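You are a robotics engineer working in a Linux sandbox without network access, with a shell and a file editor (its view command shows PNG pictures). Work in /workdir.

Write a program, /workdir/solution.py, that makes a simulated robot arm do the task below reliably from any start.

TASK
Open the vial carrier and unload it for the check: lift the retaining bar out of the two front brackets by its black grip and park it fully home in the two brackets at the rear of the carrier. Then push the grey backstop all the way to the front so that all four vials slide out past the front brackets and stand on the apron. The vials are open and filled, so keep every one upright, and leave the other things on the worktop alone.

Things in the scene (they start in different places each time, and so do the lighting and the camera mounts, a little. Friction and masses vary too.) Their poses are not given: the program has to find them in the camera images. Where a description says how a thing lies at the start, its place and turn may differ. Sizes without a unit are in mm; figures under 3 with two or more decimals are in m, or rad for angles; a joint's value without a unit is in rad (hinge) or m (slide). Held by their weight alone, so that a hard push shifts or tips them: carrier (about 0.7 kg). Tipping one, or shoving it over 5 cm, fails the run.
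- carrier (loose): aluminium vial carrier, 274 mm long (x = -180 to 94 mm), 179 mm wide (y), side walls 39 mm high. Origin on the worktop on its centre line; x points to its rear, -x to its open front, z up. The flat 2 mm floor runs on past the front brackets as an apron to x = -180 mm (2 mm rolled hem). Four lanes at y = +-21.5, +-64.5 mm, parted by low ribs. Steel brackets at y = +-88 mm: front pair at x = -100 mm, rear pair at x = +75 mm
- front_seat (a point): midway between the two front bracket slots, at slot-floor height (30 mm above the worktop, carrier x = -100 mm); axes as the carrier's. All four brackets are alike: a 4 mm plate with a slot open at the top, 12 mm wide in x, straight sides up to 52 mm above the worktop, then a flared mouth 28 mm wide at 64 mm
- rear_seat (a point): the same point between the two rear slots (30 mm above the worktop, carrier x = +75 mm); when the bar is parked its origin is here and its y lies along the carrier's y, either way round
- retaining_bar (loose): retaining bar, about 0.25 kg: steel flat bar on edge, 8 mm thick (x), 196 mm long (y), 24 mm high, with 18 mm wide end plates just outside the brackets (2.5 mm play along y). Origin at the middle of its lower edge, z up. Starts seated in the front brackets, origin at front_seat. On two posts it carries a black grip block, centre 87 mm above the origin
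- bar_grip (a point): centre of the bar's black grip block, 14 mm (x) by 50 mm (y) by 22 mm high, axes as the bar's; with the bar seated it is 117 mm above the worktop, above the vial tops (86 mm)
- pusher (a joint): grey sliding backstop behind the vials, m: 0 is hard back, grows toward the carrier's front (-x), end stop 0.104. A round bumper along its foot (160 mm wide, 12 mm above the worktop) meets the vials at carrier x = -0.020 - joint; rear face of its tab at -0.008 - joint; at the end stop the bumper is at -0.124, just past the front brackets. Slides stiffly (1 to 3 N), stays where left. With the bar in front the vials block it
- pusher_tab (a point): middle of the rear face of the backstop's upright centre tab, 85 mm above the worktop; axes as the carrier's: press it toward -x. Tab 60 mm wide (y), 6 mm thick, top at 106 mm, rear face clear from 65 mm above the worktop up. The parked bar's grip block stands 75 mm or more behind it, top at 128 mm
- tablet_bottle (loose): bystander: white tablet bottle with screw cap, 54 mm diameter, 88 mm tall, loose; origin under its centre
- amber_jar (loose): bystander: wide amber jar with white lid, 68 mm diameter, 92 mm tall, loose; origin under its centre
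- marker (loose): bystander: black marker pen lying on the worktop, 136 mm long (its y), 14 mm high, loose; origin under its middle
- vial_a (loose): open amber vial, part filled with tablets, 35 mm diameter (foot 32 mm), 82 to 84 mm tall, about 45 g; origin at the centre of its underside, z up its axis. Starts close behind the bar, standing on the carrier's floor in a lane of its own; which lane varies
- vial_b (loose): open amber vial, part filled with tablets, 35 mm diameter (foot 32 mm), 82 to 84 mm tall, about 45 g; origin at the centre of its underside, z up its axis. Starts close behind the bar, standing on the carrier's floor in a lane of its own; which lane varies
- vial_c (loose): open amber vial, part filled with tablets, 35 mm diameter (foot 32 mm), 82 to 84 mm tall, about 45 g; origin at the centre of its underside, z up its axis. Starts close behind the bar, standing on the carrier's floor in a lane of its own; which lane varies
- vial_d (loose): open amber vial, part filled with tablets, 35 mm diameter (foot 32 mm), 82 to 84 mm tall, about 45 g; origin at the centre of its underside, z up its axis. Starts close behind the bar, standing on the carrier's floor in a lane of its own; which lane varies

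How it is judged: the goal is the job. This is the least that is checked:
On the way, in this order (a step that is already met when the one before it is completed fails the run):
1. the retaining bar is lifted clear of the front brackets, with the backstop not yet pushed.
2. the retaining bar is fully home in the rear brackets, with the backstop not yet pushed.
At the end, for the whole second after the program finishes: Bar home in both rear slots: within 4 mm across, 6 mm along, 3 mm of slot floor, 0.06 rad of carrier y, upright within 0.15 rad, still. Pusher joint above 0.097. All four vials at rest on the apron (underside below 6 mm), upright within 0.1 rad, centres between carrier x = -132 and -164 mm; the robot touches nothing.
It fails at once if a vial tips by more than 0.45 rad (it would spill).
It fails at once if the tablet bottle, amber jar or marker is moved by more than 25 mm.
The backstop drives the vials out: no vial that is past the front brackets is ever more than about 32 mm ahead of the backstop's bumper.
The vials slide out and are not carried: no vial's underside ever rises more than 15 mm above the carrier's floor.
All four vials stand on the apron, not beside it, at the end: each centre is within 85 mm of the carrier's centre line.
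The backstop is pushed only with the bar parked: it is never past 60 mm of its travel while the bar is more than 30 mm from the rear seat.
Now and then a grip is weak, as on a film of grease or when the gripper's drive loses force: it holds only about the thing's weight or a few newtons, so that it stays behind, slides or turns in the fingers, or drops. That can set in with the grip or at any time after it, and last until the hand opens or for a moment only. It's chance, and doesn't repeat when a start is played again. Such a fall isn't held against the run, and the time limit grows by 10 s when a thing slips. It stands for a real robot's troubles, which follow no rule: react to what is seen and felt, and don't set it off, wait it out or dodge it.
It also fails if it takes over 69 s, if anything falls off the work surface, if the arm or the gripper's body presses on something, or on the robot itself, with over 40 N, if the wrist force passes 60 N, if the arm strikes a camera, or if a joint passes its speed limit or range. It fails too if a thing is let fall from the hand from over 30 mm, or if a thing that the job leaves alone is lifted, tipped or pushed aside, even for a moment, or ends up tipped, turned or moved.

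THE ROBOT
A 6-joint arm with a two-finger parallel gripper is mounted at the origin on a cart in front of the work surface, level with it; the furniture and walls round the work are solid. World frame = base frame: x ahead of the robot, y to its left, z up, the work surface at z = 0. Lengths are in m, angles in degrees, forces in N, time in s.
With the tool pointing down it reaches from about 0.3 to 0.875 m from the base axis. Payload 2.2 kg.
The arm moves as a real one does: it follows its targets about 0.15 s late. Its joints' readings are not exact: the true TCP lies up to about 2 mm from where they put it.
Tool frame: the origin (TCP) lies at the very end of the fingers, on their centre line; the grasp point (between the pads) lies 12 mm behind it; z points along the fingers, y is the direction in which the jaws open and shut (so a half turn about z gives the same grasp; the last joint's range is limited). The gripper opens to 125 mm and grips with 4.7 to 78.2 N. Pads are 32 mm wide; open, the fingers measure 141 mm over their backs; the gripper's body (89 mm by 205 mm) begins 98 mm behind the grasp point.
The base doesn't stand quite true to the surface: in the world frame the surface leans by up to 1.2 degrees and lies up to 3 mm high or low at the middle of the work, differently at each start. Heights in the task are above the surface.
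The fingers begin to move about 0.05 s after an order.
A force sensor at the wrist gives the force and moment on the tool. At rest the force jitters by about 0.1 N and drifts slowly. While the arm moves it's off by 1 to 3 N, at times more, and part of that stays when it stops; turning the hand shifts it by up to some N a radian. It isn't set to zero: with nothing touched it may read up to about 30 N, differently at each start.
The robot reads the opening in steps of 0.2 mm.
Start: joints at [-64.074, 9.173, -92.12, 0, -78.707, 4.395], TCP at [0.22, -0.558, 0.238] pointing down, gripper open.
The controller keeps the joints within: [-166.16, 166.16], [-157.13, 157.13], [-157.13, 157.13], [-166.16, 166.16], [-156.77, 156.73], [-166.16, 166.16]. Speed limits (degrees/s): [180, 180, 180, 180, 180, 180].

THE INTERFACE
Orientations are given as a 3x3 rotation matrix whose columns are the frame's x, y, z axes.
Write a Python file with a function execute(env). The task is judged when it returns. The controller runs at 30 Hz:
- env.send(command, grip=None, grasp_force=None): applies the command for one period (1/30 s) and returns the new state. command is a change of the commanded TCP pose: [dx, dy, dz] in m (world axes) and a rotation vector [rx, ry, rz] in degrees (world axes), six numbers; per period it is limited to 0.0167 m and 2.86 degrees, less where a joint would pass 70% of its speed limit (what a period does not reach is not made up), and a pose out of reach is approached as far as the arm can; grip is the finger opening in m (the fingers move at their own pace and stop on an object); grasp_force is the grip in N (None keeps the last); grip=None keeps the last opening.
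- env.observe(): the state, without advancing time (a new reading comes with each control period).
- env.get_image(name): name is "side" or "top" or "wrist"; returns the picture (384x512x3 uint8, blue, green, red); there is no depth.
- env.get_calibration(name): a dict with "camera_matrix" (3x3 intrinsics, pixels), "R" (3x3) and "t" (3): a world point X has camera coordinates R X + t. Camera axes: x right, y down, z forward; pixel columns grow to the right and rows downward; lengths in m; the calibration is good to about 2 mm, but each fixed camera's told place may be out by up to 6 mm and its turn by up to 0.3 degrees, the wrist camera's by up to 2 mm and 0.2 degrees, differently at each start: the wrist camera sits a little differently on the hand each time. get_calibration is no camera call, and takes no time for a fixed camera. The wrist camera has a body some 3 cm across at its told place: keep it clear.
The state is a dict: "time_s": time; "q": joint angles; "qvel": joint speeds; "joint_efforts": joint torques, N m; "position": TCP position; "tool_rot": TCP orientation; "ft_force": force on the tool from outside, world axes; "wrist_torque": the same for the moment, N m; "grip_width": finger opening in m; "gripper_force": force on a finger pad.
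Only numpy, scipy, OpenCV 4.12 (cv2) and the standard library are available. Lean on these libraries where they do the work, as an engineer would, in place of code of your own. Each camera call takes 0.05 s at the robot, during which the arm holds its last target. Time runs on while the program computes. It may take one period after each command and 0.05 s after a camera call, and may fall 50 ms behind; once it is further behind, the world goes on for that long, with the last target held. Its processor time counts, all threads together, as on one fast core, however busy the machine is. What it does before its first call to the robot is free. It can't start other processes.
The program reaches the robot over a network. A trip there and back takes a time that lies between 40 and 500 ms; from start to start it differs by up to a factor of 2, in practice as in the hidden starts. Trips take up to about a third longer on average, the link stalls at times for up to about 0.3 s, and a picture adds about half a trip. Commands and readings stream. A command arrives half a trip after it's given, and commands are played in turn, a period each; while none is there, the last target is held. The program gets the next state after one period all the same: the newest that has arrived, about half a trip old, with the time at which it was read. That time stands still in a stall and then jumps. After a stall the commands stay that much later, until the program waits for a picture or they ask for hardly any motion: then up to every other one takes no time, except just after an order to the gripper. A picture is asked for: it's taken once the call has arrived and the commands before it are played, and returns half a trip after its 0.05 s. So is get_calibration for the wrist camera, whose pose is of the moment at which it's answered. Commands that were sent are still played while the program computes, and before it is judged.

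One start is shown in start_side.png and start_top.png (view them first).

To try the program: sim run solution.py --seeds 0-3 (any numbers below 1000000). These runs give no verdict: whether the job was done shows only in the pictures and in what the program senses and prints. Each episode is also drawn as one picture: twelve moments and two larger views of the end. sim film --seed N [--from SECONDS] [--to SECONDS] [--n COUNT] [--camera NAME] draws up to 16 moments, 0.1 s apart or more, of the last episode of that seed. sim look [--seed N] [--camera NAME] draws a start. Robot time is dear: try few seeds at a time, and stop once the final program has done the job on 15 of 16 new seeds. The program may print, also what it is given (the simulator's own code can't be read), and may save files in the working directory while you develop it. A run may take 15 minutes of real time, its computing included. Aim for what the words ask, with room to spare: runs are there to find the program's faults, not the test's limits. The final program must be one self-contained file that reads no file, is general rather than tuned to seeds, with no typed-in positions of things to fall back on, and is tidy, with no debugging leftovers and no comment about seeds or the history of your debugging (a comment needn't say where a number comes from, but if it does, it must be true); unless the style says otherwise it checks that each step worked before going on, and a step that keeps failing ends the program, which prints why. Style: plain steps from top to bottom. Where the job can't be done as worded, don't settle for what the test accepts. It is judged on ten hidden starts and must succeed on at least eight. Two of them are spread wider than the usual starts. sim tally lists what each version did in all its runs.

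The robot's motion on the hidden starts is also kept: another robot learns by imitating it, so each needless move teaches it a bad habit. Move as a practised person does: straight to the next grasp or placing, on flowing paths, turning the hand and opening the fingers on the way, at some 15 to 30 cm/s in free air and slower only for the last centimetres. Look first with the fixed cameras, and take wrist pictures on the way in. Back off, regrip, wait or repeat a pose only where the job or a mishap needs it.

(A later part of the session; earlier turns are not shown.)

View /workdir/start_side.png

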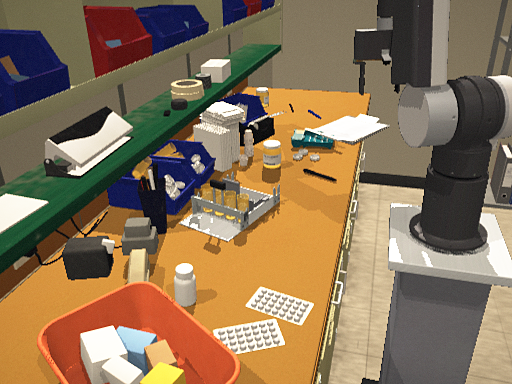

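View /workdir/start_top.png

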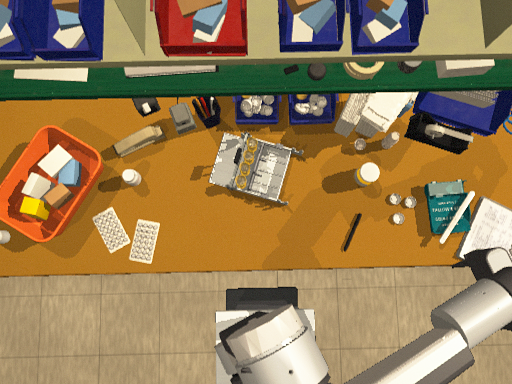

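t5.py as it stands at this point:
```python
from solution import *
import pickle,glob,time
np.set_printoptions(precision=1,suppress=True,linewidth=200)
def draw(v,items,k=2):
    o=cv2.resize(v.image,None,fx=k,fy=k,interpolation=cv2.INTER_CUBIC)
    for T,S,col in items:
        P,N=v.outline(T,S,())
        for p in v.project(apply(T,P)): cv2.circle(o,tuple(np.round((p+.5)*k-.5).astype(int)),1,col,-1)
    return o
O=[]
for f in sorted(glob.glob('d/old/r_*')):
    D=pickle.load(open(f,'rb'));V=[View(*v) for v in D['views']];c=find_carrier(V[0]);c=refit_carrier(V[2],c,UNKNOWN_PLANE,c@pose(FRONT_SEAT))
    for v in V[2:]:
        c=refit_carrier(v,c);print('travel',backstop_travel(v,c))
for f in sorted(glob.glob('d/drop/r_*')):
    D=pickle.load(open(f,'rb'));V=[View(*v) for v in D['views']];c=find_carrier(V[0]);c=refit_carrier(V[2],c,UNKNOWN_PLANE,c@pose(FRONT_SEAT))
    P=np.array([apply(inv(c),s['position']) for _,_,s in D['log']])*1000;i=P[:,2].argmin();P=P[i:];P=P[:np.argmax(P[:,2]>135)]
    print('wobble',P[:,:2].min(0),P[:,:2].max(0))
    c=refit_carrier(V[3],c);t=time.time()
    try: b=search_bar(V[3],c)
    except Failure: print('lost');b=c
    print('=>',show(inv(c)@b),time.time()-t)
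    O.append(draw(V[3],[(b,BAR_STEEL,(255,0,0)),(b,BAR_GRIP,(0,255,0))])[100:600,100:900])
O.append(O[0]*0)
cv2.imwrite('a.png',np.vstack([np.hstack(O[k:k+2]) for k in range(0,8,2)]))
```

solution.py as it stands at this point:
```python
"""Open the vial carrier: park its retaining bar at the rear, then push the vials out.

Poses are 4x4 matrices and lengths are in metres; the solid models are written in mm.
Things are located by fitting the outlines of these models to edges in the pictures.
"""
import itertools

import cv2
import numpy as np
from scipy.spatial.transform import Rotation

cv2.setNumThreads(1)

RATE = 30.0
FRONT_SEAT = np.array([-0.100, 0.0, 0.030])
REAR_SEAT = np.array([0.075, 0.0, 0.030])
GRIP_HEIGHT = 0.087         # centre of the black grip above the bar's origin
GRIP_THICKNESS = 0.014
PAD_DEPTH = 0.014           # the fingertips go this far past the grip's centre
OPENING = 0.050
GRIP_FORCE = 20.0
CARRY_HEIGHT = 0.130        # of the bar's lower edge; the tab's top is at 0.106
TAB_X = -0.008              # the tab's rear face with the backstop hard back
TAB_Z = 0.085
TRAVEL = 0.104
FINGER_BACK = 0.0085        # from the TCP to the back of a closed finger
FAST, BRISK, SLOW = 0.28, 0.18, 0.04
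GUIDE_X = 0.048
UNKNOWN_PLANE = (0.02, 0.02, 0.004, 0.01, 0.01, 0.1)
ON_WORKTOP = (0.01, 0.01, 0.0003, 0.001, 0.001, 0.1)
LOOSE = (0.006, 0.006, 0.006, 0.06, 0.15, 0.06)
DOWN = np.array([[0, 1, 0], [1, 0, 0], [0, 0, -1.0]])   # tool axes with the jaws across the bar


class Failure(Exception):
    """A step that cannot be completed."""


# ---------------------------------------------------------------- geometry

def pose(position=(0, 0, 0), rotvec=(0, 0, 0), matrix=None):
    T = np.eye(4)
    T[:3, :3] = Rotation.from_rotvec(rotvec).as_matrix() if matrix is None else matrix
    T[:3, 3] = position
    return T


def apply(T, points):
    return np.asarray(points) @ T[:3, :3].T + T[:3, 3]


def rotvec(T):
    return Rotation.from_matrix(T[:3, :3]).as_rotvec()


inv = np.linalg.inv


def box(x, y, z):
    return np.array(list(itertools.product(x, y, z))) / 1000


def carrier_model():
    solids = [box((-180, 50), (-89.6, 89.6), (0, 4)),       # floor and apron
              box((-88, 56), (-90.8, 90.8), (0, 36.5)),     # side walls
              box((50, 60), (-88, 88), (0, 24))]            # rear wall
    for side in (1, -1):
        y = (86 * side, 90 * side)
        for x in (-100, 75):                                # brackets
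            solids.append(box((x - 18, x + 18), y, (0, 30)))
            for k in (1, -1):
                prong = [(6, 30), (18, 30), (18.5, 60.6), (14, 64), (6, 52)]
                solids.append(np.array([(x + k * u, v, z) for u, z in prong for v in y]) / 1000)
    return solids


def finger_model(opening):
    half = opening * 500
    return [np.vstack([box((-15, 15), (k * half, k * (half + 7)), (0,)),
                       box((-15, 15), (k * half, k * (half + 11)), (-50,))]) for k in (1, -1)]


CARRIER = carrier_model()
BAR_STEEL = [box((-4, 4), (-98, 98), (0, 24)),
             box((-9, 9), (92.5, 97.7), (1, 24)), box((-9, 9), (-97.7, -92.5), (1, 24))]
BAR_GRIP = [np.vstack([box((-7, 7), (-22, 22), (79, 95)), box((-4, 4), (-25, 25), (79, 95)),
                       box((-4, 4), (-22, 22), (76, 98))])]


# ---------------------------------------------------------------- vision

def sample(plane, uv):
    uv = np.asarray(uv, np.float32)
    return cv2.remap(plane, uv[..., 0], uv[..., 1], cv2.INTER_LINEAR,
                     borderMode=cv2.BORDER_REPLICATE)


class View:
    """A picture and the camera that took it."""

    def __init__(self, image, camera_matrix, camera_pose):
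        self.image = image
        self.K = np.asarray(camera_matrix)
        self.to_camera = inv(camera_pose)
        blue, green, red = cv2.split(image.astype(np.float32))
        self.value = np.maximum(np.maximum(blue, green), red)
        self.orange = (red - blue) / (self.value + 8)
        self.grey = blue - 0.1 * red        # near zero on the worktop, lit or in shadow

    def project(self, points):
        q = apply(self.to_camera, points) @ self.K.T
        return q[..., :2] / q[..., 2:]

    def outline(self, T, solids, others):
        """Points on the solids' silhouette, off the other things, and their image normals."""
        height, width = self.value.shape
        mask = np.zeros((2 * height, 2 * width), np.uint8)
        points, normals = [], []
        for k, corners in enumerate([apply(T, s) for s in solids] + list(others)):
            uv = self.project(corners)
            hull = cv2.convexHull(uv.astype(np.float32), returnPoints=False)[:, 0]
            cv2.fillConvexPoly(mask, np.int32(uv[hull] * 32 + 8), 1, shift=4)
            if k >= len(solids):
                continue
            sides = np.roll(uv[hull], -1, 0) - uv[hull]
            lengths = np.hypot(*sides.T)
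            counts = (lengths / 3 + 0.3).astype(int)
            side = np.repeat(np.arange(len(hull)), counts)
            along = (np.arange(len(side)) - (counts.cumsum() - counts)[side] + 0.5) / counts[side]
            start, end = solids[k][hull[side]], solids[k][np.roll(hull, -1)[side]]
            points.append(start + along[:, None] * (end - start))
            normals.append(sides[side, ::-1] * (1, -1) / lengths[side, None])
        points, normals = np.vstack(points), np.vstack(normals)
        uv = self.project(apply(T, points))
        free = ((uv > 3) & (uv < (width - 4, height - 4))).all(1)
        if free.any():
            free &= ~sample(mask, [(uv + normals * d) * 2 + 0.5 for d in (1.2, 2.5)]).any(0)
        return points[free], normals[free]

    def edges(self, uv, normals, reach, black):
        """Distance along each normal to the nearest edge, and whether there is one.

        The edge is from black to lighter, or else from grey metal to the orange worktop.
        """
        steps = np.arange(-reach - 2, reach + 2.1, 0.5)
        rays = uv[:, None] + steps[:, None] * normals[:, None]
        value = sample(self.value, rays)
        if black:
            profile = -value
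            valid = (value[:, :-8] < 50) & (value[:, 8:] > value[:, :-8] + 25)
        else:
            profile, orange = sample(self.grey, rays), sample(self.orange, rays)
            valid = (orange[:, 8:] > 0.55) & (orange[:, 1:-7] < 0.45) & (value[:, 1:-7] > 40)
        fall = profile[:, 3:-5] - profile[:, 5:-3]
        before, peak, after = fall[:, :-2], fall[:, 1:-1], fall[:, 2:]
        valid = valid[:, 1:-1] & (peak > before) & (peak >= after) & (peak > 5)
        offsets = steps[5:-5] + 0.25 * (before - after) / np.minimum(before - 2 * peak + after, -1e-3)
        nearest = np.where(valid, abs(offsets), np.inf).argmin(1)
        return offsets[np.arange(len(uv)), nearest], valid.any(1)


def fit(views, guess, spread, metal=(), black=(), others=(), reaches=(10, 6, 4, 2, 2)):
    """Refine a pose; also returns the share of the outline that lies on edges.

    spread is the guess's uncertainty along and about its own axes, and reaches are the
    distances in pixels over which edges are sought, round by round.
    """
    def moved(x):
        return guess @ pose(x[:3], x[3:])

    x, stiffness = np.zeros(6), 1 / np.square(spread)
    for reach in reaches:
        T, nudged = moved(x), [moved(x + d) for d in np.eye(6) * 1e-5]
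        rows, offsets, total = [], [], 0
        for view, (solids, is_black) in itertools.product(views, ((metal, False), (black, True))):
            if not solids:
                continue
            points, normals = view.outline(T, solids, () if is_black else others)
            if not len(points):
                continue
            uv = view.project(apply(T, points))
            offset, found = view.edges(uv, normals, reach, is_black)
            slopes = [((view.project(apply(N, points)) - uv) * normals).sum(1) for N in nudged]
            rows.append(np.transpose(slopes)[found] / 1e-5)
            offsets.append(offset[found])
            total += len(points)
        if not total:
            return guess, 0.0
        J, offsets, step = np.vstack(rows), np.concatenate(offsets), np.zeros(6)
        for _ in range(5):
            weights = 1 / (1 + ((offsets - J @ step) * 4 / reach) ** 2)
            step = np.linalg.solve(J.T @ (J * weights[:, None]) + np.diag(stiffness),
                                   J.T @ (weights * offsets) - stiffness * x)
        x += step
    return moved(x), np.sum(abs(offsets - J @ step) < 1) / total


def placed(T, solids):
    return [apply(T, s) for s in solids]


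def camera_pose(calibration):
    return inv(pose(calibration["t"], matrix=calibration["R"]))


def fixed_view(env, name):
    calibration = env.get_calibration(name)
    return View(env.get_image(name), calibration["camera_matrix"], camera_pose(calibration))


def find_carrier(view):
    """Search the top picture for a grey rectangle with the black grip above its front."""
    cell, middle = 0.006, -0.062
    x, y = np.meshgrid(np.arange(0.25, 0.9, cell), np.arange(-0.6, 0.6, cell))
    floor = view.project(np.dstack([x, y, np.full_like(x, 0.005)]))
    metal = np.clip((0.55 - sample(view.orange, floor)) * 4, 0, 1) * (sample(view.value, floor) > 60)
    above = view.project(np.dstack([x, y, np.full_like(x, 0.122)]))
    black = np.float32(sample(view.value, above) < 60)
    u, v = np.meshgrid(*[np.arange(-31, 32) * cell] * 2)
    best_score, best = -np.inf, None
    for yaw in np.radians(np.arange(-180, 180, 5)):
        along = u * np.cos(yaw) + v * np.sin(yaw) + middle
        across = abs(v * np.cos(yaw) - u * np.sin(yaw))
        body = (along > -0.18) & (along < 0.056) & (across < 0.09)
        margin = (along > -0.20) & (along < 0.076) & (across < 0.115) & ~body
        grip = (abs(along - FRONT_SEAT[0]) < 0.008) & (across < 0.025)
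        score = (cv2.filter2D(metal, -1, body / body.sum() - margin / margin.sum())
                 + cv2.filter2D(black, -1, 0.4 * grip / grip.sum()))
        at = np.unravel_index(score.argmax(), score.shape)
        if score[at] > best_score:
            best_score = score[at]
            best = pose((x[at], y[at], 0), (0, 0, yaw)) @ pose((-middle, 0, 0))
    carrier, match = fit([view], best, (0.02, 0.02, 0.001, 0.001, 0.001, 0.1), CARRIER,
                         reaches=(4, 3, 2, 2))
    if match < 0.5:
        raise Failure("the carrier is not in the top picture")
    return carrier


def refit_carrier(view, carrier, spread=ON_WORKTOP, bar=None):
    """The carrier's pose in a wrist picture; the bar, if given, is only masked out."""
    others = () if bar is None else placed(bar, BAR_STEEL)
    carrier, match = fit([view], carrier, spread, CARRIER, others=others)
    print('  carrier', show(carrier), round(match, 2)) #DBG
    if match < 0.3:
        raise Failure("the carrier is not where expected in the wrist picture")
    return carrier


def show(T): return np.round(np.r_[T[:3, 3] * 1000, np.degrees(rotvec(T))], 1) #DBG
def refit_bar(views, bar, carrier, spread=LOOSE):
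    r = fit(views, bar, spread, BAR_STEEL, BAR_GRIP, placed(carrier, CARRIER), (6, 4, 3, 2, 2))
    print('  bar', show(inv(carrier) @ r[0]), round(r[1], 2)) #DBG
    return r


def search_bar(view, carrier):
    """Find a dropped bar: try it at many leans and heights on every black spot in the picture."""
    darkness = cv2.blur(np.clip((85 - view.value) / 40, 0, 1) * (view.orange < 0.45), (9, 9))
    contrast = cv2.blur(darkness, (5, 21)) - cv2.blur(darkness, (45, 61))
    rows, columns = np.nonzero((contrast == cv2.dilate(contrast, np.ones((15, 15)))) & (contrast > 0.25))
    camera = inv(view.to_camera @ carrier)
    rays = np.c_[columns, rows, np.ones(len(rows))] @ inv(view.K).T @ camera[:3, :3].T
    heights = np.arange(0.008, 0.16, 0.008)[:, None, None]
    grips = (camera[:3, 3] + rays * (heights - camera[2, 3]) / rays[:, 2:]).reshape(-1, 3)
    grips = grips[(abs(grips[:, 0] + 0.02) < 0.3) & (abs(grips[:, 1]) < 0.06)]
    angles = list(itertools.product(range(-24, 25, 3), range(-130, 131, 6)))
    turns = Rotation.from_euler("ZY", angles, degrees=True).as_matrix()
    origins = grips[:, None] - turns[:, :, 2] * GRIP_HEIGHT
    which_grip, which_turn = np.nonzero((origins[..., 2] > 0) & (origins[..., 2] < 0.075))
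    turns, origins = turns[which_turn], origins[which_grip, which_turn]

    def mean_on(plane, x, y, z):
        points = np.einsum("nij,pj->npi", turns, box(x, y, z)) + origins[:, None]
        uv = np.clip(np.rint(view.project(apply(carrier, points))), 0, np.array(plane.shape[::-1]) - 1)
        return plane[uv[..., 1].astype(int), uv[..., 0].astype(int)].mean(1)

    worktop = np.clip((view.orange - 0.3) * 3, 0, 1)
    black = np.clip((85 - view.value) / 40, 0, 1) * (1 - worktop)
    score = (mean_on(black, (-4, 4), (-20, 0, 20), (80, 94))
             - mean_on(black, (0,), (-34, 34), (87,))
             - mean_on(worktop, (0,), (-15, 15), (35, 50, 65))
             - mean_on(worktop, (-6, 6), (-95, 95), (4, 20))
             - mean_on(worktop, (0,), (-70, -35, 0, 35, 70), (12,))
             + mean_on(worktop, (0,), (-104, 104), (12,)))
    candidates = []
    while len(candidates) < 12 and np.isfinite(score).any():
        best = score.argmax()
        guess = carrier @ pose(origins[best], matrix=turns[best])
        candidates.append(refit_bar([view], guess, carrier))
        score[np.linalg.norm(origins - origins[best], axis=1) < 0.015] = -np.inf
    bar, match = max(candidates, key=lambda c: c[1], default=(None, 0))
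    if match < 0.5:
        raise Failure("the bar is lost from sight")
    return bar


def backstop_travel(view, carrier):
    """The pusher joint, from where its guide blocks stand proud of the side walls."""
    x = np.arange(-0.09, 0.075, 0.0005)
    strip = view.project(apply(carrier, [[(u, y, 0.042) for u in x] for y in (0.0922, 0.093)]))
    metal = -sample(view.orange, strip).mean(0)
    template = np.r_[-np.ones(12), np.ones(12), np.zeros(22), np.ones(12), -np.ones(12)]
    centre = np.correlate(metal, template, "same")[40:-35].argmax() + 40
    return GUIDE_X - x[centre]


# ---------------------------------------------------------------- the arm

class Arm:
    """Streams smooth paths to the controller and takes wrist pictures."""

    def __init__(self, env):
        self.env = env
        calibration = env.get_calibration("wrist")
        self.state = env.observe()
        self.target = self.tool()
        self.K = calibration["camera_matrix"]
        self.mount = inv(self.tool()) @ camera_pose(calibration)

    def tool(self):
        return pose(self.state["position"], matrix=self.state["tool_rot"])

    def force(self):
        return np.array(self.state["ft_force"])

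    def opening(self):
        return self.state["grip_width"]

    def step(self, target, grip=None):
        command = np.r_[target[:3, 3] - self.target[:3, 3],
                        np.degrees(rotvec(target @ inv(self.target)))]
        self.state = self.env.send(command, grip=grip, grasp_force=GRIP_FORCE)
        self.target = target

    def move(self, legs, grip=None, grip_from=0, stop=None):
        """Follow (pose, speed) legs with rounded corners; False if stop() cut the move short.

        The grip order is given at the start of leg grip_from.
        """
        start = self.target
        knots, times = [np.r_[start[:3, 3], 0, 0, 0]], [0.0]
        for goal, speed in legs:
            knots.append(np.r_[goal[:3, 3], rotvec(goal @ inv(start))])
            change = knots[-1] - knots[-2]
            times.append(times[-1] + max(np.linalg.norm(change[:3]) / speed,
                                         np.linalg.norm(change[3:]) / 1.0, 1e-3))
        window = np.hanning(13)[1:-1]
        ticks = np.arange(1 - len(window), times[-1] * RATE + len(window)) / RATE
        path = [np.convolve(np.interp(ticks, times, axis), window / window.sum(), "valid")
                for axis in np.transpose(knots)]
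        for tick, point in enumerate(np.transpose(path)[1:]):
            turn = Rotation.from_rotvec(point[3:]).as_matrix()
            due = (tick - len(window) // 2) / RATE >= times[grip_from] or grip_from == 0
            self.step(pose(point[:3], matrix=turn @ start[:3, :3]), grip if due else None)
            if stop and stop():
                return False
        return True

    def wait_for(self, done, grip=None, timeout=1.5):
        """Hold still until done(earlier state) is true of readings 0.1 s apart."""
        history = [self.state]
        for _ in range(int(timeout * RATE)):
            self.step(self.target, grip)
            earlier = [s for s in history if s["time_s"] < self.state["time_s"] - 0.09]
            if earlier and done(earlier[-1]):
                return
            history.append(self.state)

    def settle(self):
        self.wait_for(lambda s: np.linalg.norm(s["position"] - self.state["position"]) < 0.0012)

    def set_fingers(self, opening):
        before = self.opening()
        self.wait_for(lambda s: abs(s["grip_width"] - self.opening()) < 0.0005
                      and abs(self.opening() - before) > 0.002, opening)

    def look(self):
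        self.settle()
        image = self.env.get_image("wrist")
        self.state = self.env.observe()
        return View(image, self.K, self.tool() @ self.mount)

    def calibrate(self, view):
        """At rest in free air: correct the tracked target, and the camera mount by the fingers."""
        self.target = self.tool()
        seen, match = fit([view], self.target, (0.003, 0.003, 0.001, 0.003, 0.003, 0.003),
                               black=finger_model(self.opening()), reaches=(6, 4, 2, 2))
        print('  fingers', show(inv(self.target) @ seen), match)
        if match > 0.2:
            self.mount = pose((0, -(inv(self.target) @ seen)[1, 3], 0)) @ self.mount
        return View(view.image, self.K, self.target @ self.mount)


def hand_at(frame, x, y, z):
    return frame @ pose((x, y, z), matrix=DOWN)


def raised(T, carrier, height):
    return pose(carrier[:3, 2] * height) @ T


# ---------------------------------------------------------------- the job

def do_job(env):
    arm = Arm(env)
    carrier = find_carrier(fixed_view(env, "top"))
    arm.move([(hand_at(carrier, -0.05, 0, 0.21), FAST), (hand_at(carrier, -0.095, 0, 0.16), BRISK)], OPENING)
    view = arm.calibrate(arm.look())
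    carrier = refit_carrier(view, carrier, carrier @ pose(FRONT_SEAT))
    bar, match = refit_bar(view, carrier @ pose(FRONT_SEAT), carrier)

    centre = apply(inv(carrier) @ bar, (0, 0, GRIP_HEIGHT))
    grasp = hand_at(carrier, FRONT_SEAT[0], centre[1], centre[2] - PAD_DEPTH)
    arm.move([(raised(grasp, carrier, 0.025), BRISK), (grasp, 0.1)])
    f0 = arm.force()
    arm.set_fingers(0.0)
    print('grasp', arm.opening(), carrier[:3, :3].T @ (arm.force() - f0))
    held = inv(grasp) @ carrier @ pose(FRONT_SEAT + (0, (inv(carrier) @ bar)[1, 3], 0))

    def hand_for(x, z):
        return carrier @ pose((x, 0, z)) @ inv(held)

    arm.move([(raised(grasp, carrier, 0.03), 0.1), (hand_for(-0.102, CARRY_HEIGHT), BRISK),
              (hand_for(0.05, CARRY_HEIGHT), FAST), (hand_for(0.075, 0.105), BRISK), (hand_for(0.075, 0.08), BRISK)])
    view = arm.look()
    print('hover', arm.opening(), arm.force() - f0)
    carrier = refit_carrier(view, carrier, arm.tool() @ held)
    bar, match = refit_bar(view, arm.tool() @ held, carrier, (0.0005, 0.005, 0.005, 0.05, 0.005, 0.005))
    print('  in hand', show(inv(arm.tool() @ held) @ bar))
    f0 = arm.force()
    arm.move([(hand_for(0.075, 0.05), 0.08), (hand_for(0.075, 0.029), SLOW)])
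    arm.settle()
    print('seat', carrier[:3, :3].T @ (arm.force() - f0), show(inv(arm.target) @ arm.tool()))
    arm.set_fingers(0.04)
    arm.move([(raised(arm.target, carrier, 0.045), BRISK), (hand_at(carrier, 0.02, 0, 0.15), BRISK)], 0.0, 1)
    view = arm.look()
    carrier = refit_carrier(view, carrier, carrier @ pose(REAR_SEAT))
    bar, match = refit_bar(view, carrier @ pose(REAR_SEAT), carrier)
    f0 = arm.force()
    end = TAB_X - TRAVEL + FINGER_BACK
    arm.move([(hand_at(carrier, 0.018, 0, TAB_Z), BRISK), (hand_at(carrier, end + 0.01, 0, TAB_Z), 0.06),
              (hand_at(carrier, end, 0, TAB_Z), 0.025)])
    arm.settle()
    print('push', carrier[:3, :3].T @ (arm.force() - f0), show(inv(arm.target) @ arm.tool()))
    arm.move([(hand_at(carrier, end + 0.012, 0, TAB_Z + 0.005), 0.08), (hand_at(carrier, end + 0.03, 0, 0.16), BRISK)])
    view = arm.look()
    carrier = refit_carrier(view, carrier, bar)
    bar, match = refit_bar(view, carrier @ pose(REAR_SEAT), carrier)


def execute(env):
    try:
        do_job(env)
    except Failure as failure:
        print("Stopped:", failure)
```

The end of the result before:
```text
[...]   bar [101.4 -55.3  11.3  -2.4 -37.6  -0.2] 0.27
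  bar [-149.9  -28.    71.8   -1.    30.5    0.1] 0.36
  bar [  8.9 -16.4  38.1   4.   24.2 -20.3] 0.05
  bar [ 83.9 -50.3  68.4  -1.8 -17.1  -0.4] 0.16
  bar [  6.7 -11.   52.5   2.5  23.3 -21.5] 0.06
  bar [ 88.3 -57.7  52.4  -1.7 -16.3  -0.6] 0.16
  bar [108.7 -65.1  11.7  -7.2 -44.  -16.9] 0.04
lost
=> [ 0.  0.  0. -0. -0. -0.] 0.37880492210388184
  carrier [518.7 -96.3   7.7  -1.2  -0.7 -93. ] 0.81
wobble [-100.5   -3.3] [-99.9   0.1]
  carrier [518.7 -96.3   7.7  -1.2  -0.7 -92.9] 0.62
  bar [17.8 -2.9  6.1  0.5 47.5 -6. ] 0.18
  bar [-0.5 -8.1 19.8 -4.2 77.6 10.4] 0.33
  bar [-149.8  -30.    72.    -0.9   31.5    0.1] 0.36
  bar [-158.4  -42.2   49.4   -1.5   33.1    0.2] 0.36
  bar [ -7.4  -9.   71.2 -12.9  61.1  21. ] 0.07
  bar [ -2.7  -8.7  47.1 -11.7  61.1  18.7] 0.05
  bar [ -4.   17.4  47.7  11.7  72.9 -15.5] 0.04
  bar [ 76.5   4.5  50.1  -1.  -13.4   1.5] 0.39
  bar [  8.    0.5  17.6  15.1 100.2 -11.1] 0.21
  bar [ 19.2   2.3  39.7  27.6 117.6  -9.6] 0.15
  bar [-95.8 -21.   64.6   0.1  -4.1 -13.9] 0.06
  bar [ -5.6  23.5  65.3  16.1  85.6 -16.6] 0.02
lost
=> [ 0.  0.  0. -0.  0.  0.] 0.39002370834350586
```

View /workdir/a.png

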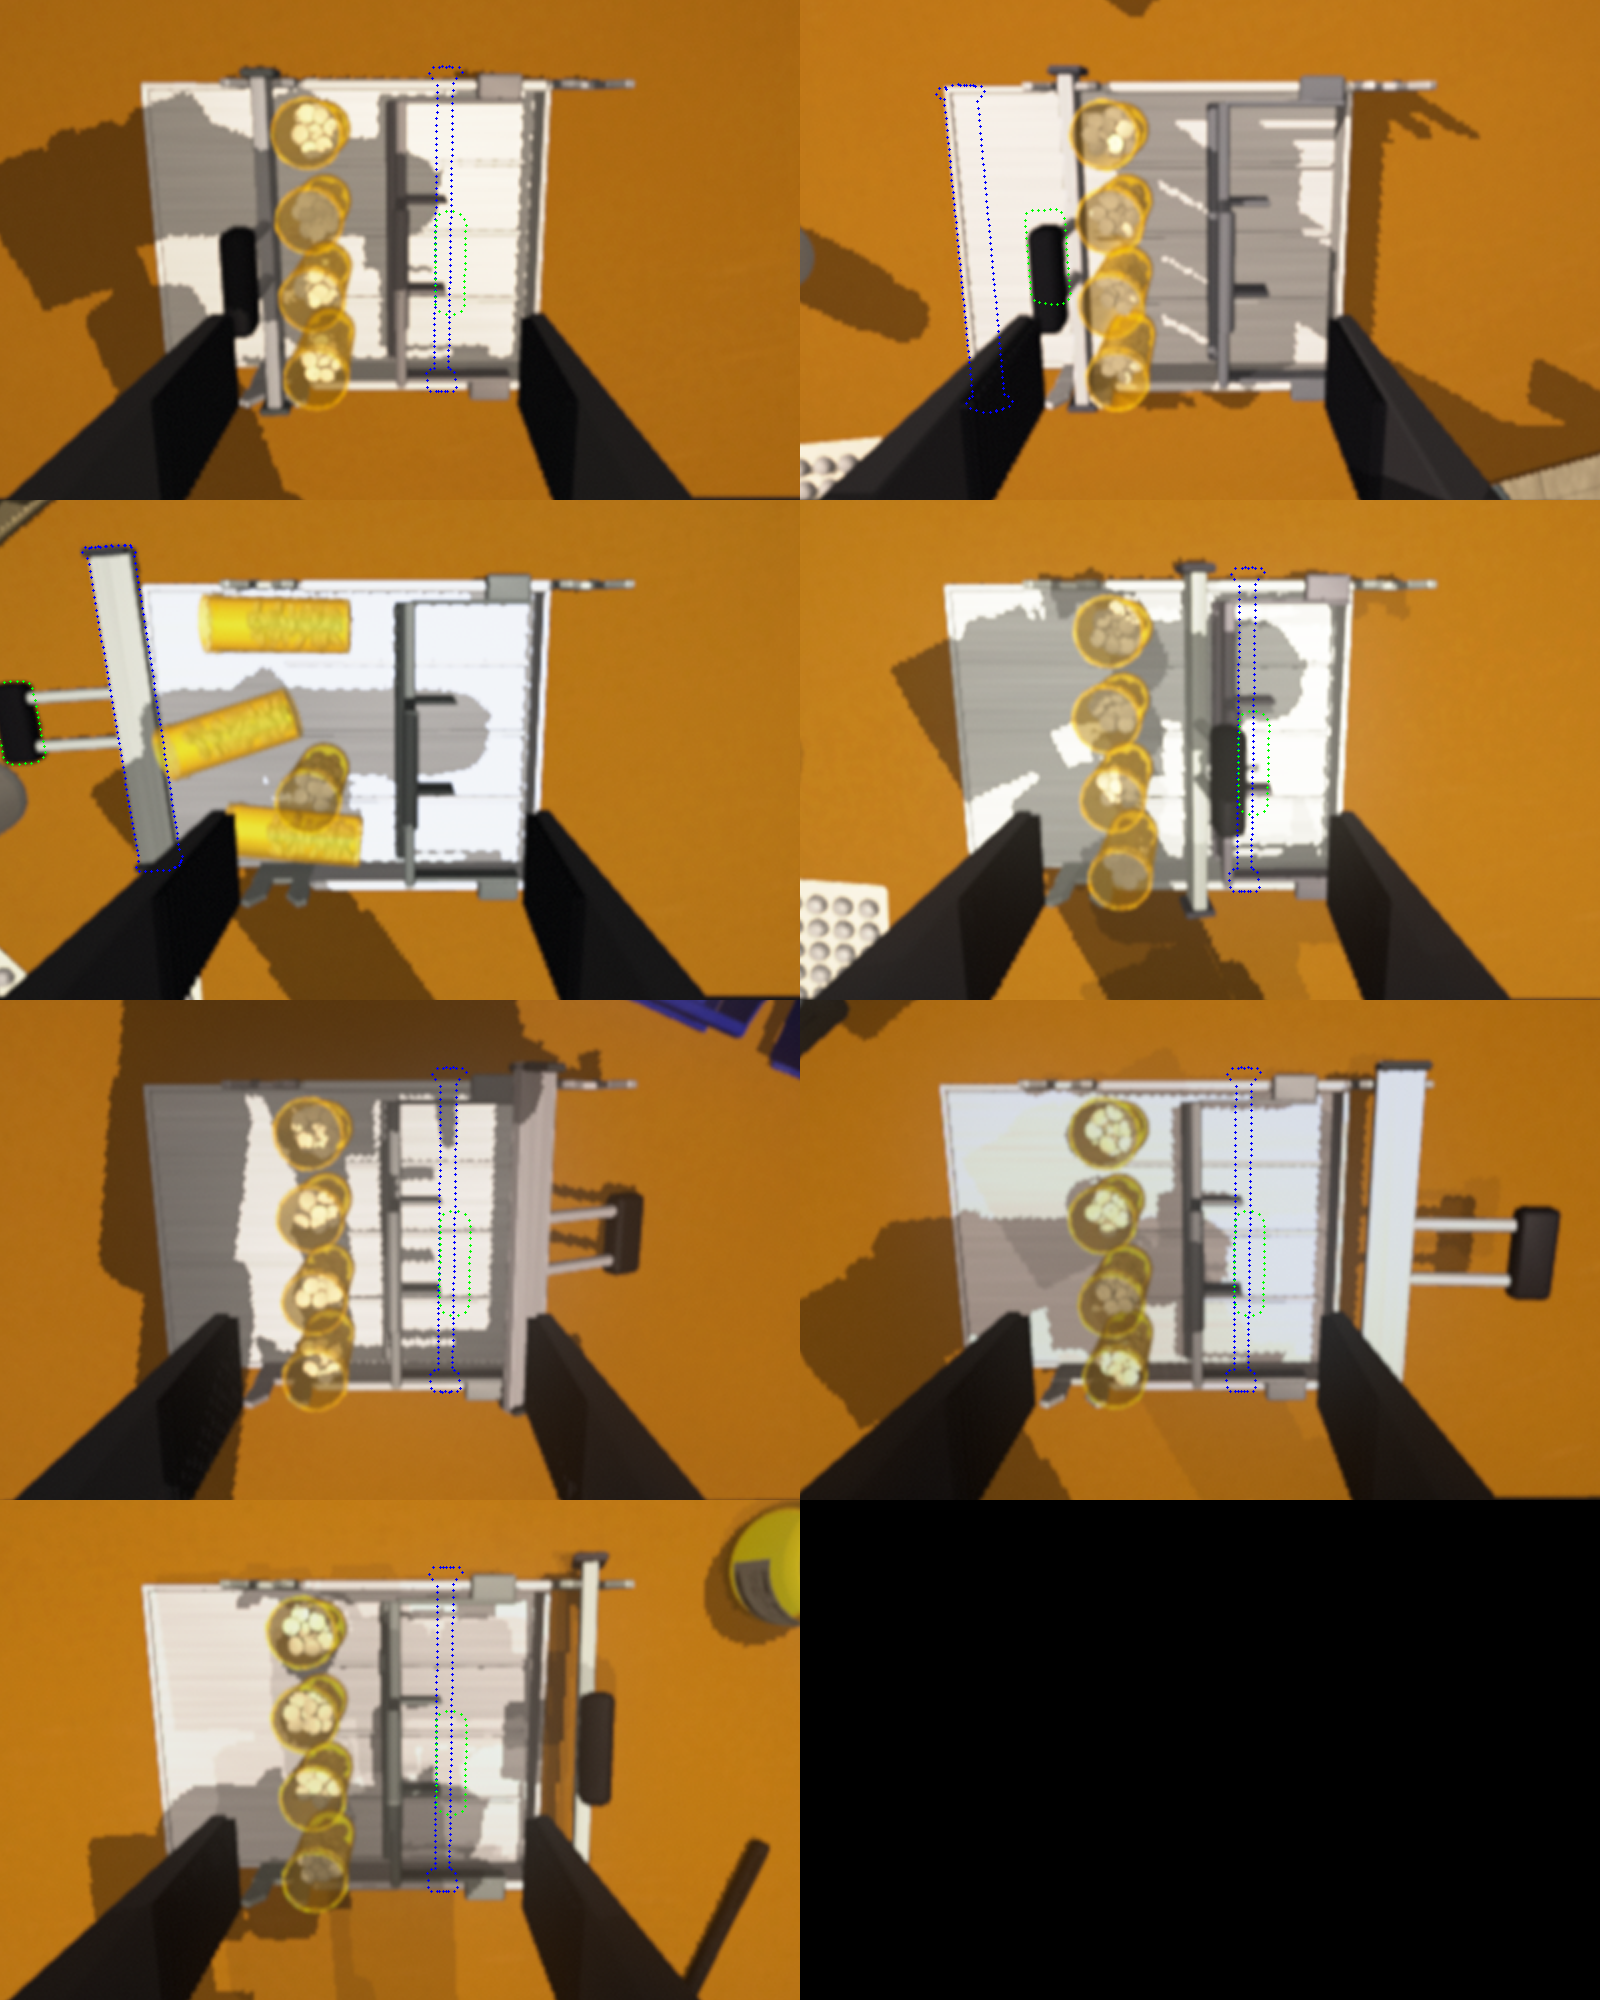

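```bash
cd /workdir; python3 - <<'E'
s=open('solution.py').read()
a=s.index('def search_bar'); b=s.index('def backstop_travel')
s=s[:a]+'''def search_bar(view, carrier, hand):
    """Find a dropped bar by its black grip and by metal that is not part of the carrier."""
    hidden = view.cover(hand)
    black = np.clip((110 - view.value) / 80, 0, 1) * np.clip((0.65 - view.orange) * 6, 0, 1) * ~hidden
    worktop = np.clip((view.orange - 0.3) * 3, 0, 1)
    stray = (1 - worktop) * ~(hidden | view.cover(placed(carrier, CARRIER)))
    ends, length = (-95.5, 95.5), np.linspace(-85, 85, 9)
    evidence = [(black, 2.0, box((-4, 4), (-21, 0, 21), (80, 94))),
                (black, -0.7, box((0,), (-33, 33), (87,))),
                (stray - worktop, 1.0, box((-6, 6), ends, (5, 20))),
                (stray - worktop, 0.7, box((-2, 2), length, (4, 20))),
                (stray - worktop, 0.3, box((0,), (-15, 15), (40, 60))),
                (stray, -0.7, box((0,), (-103, 103), (12,)))]
    evidence = [(np.float32(weight * plane), points) for plane, weight, points in evidence]

    def poses(guesses):
        """Rows of the grip's x, y, z and the bar's yaw, lean and roll, in the carrier's frame."""
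        turns = Rotation.from_euler("ZYX", guesses[:, 3:]).as_matrix()
        return guesses[:, :3] - turns[:, :, 2] * GRIP_HEIGHT, turns

    def score(guesses):
        origins, turns = poses(guesses)
        total = -5.0 * ((origins[:, 2] < 0) | (origins[:, 2] > 0.075) | (guesses[:, 2] < 0.004))
        for plane, points in evidence:
            in_carrier = points @ turns.transpose(0, 2, 1) + origins[:, None]
            total += sample(plane, view.project(apply(carrier, in_carrier))).mean(1)
        return total

    random = np.random.default_rng(0)
    grips = random.uniform((-0.3, -0.04, 0.005), (0.25, 0.04, 0.16), (30000, 3))
    blackness = sample(cv2.blur(np.float32(black), (7, 21)), view.project(apply(carrier, grips))[None])[0]
    grips = np.repeat(grips[np.argsort(-blackness)[:1500]], 20, 0)
    guesses = np.c_[grips, random.normal(0, 0.1, len(grips)), random.uniform(-2.4, 2.4, len(grips)),
                    np.zeros(len(grips))]
    guesses = guesses[np.argsort(-score(guesses))[:400]]
    for scale in np.geomspace(1, 0.15, 12):
        trials = guesses + scale * random.normal(0, (0.003, 0.003, 0.008, 0.03, 0.08, 0.03),
                                                 (12, *guesses.shape))
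        trials[0] = guesses
        scores = score(trials.reshape(-1, 6)).reshape(12, -1)
        guesses = trials[scores.argmax(0), np.arange(len(guesses))]
    print('  score', scores.max()) #DBG
    origins, turns = poses(guesses[[scores.max(0).argmax()]])
    bar, match = refit_bar([view], carrier @ pose(origins[0], matrix=turns[0]), carrier)
    if match < 0.4:
        raise Failure("the bar is lost from sight")
    return bar


'''+s[b:]
s=s.replace('''    def outline(self''','''    def cover(self, solids):
        """The pixels that the solids cover, with a pixel to spare."""
        mask = np.zeros(self.value.shape, np.uint8)
        for corners in solids:
            cv2.fillConvexPoly(mask, cv2.convexHull(np.int32(self.project(corners) * 16)), 1, shift=4)
        return cv2.dilate(mask, np.ones((3, 3))) > 0

    def outline(self''')
s=s.replace("valid = (value[:, :-8] < 50) & (value[:, 8:] > value[:, :-8] + 25)","valid = (value[:, :-8] < 80) & (value[:, 8:] > 1.3 * value[:, :-8] + 12)")
s=s.replace('''CARRIER = carrier_model()''','''def hand_model(opening):
    """Generous outlines of what the hand hides from the wrist camera."""
    half = opening * 500 - 1
    return [box((-45, 45), (-80, 80), (-100, -110))] + [
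        np.vstack([box((-18, 18), (k * half, k * (half + 10)), (1,)),
                   box((-20, 20), (k * half, k * (half + 22)), (-100,))]) for k in (1, -1)]


CARRIER = carrier_model()''')
s=s.replace("GUIDE_X = 0.048","GUIDE_X = 0.043")
open('solution.py','w').write(s)
s=open('t5.py').read()
s=s.replace("search_bar(V[3],c)","search_bar(V[3],c,placed(pose(st['position'],matrix=st['tool_rot']),hand_model(st['grip_width'])))").replace("t=time.time()","t=time.time();st=D['ims'][-2][2]").replace("glob.glob('d/old/r_*')","[]")
open('t5.py','w').write(s)
E
python3 t5.py | grep -v carrier
```

View /workdir/a.png

```text
wobble [-100.9   -3. ] [-99.5  -0.2]
  score 2.0
  bar [-106.4   -0.4   18.1    3.3    2.8   -2.3] 0.84
=> [-106.4   -0.4   18.1    3.3    2.8   -2.3] 0.8499248027801514
wobble [-100.8   -2.2] [-98.8   0.1]
  score 2.1212196350097656
  bar [-108.     4.     2.9    6.     3.1   -2.4] 0.68
=> [-108.     4.     2.9    6.     3.1   -2.4] 0.8979778289794922
wobble [-100.5   -3.1] [-98.    0.1]
  score 3.311171770095825
  bar [-175.    13.    10.8    2.5  -92.1    3.5] 0.81
=> [-175.    13.    10.8    2.5  -92.1    3.5] 0.7584033012390137
wobble [-100.6   -2.6] [-99.    0.2]
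  score 1.7628939151763916
  bar [-30.    3.5  13.    5.4  11.2   1.7] 0.77
=> [-30.    3.5  13.    5.4  11.2   1.7] 0.8529343605041504
wobble [-100.8   -2.8] [-100.3    0.3]
  score 2.1024797356221825
  bar [ 33.2   1.5  54.9  -0.4 120.6  -1. ] 0.75
=> [ 33.2   1.5  54.9  -0.4 120.6  -1. ] 0.6877539157867432
wobble [-100.7   -2.9] [-98.9   0.2]
  score 3.069990549236536
  bar [74.5  3.  28.9  3.1 61.2  2.9] 0.85
=> [74.5  3.  28.9  3.1 61.2  2.9] 0.7279038429260254
wobble [-100.5   -3.3] [-99.9   0.1]
  score 2.658537119626999
  bar [87.7  9.2  2.   2.7 -9.6  2.1] 0.63
=> [87.7  9.2  2.   2.7 -9.6  2.1] 0.8577682971954346
```

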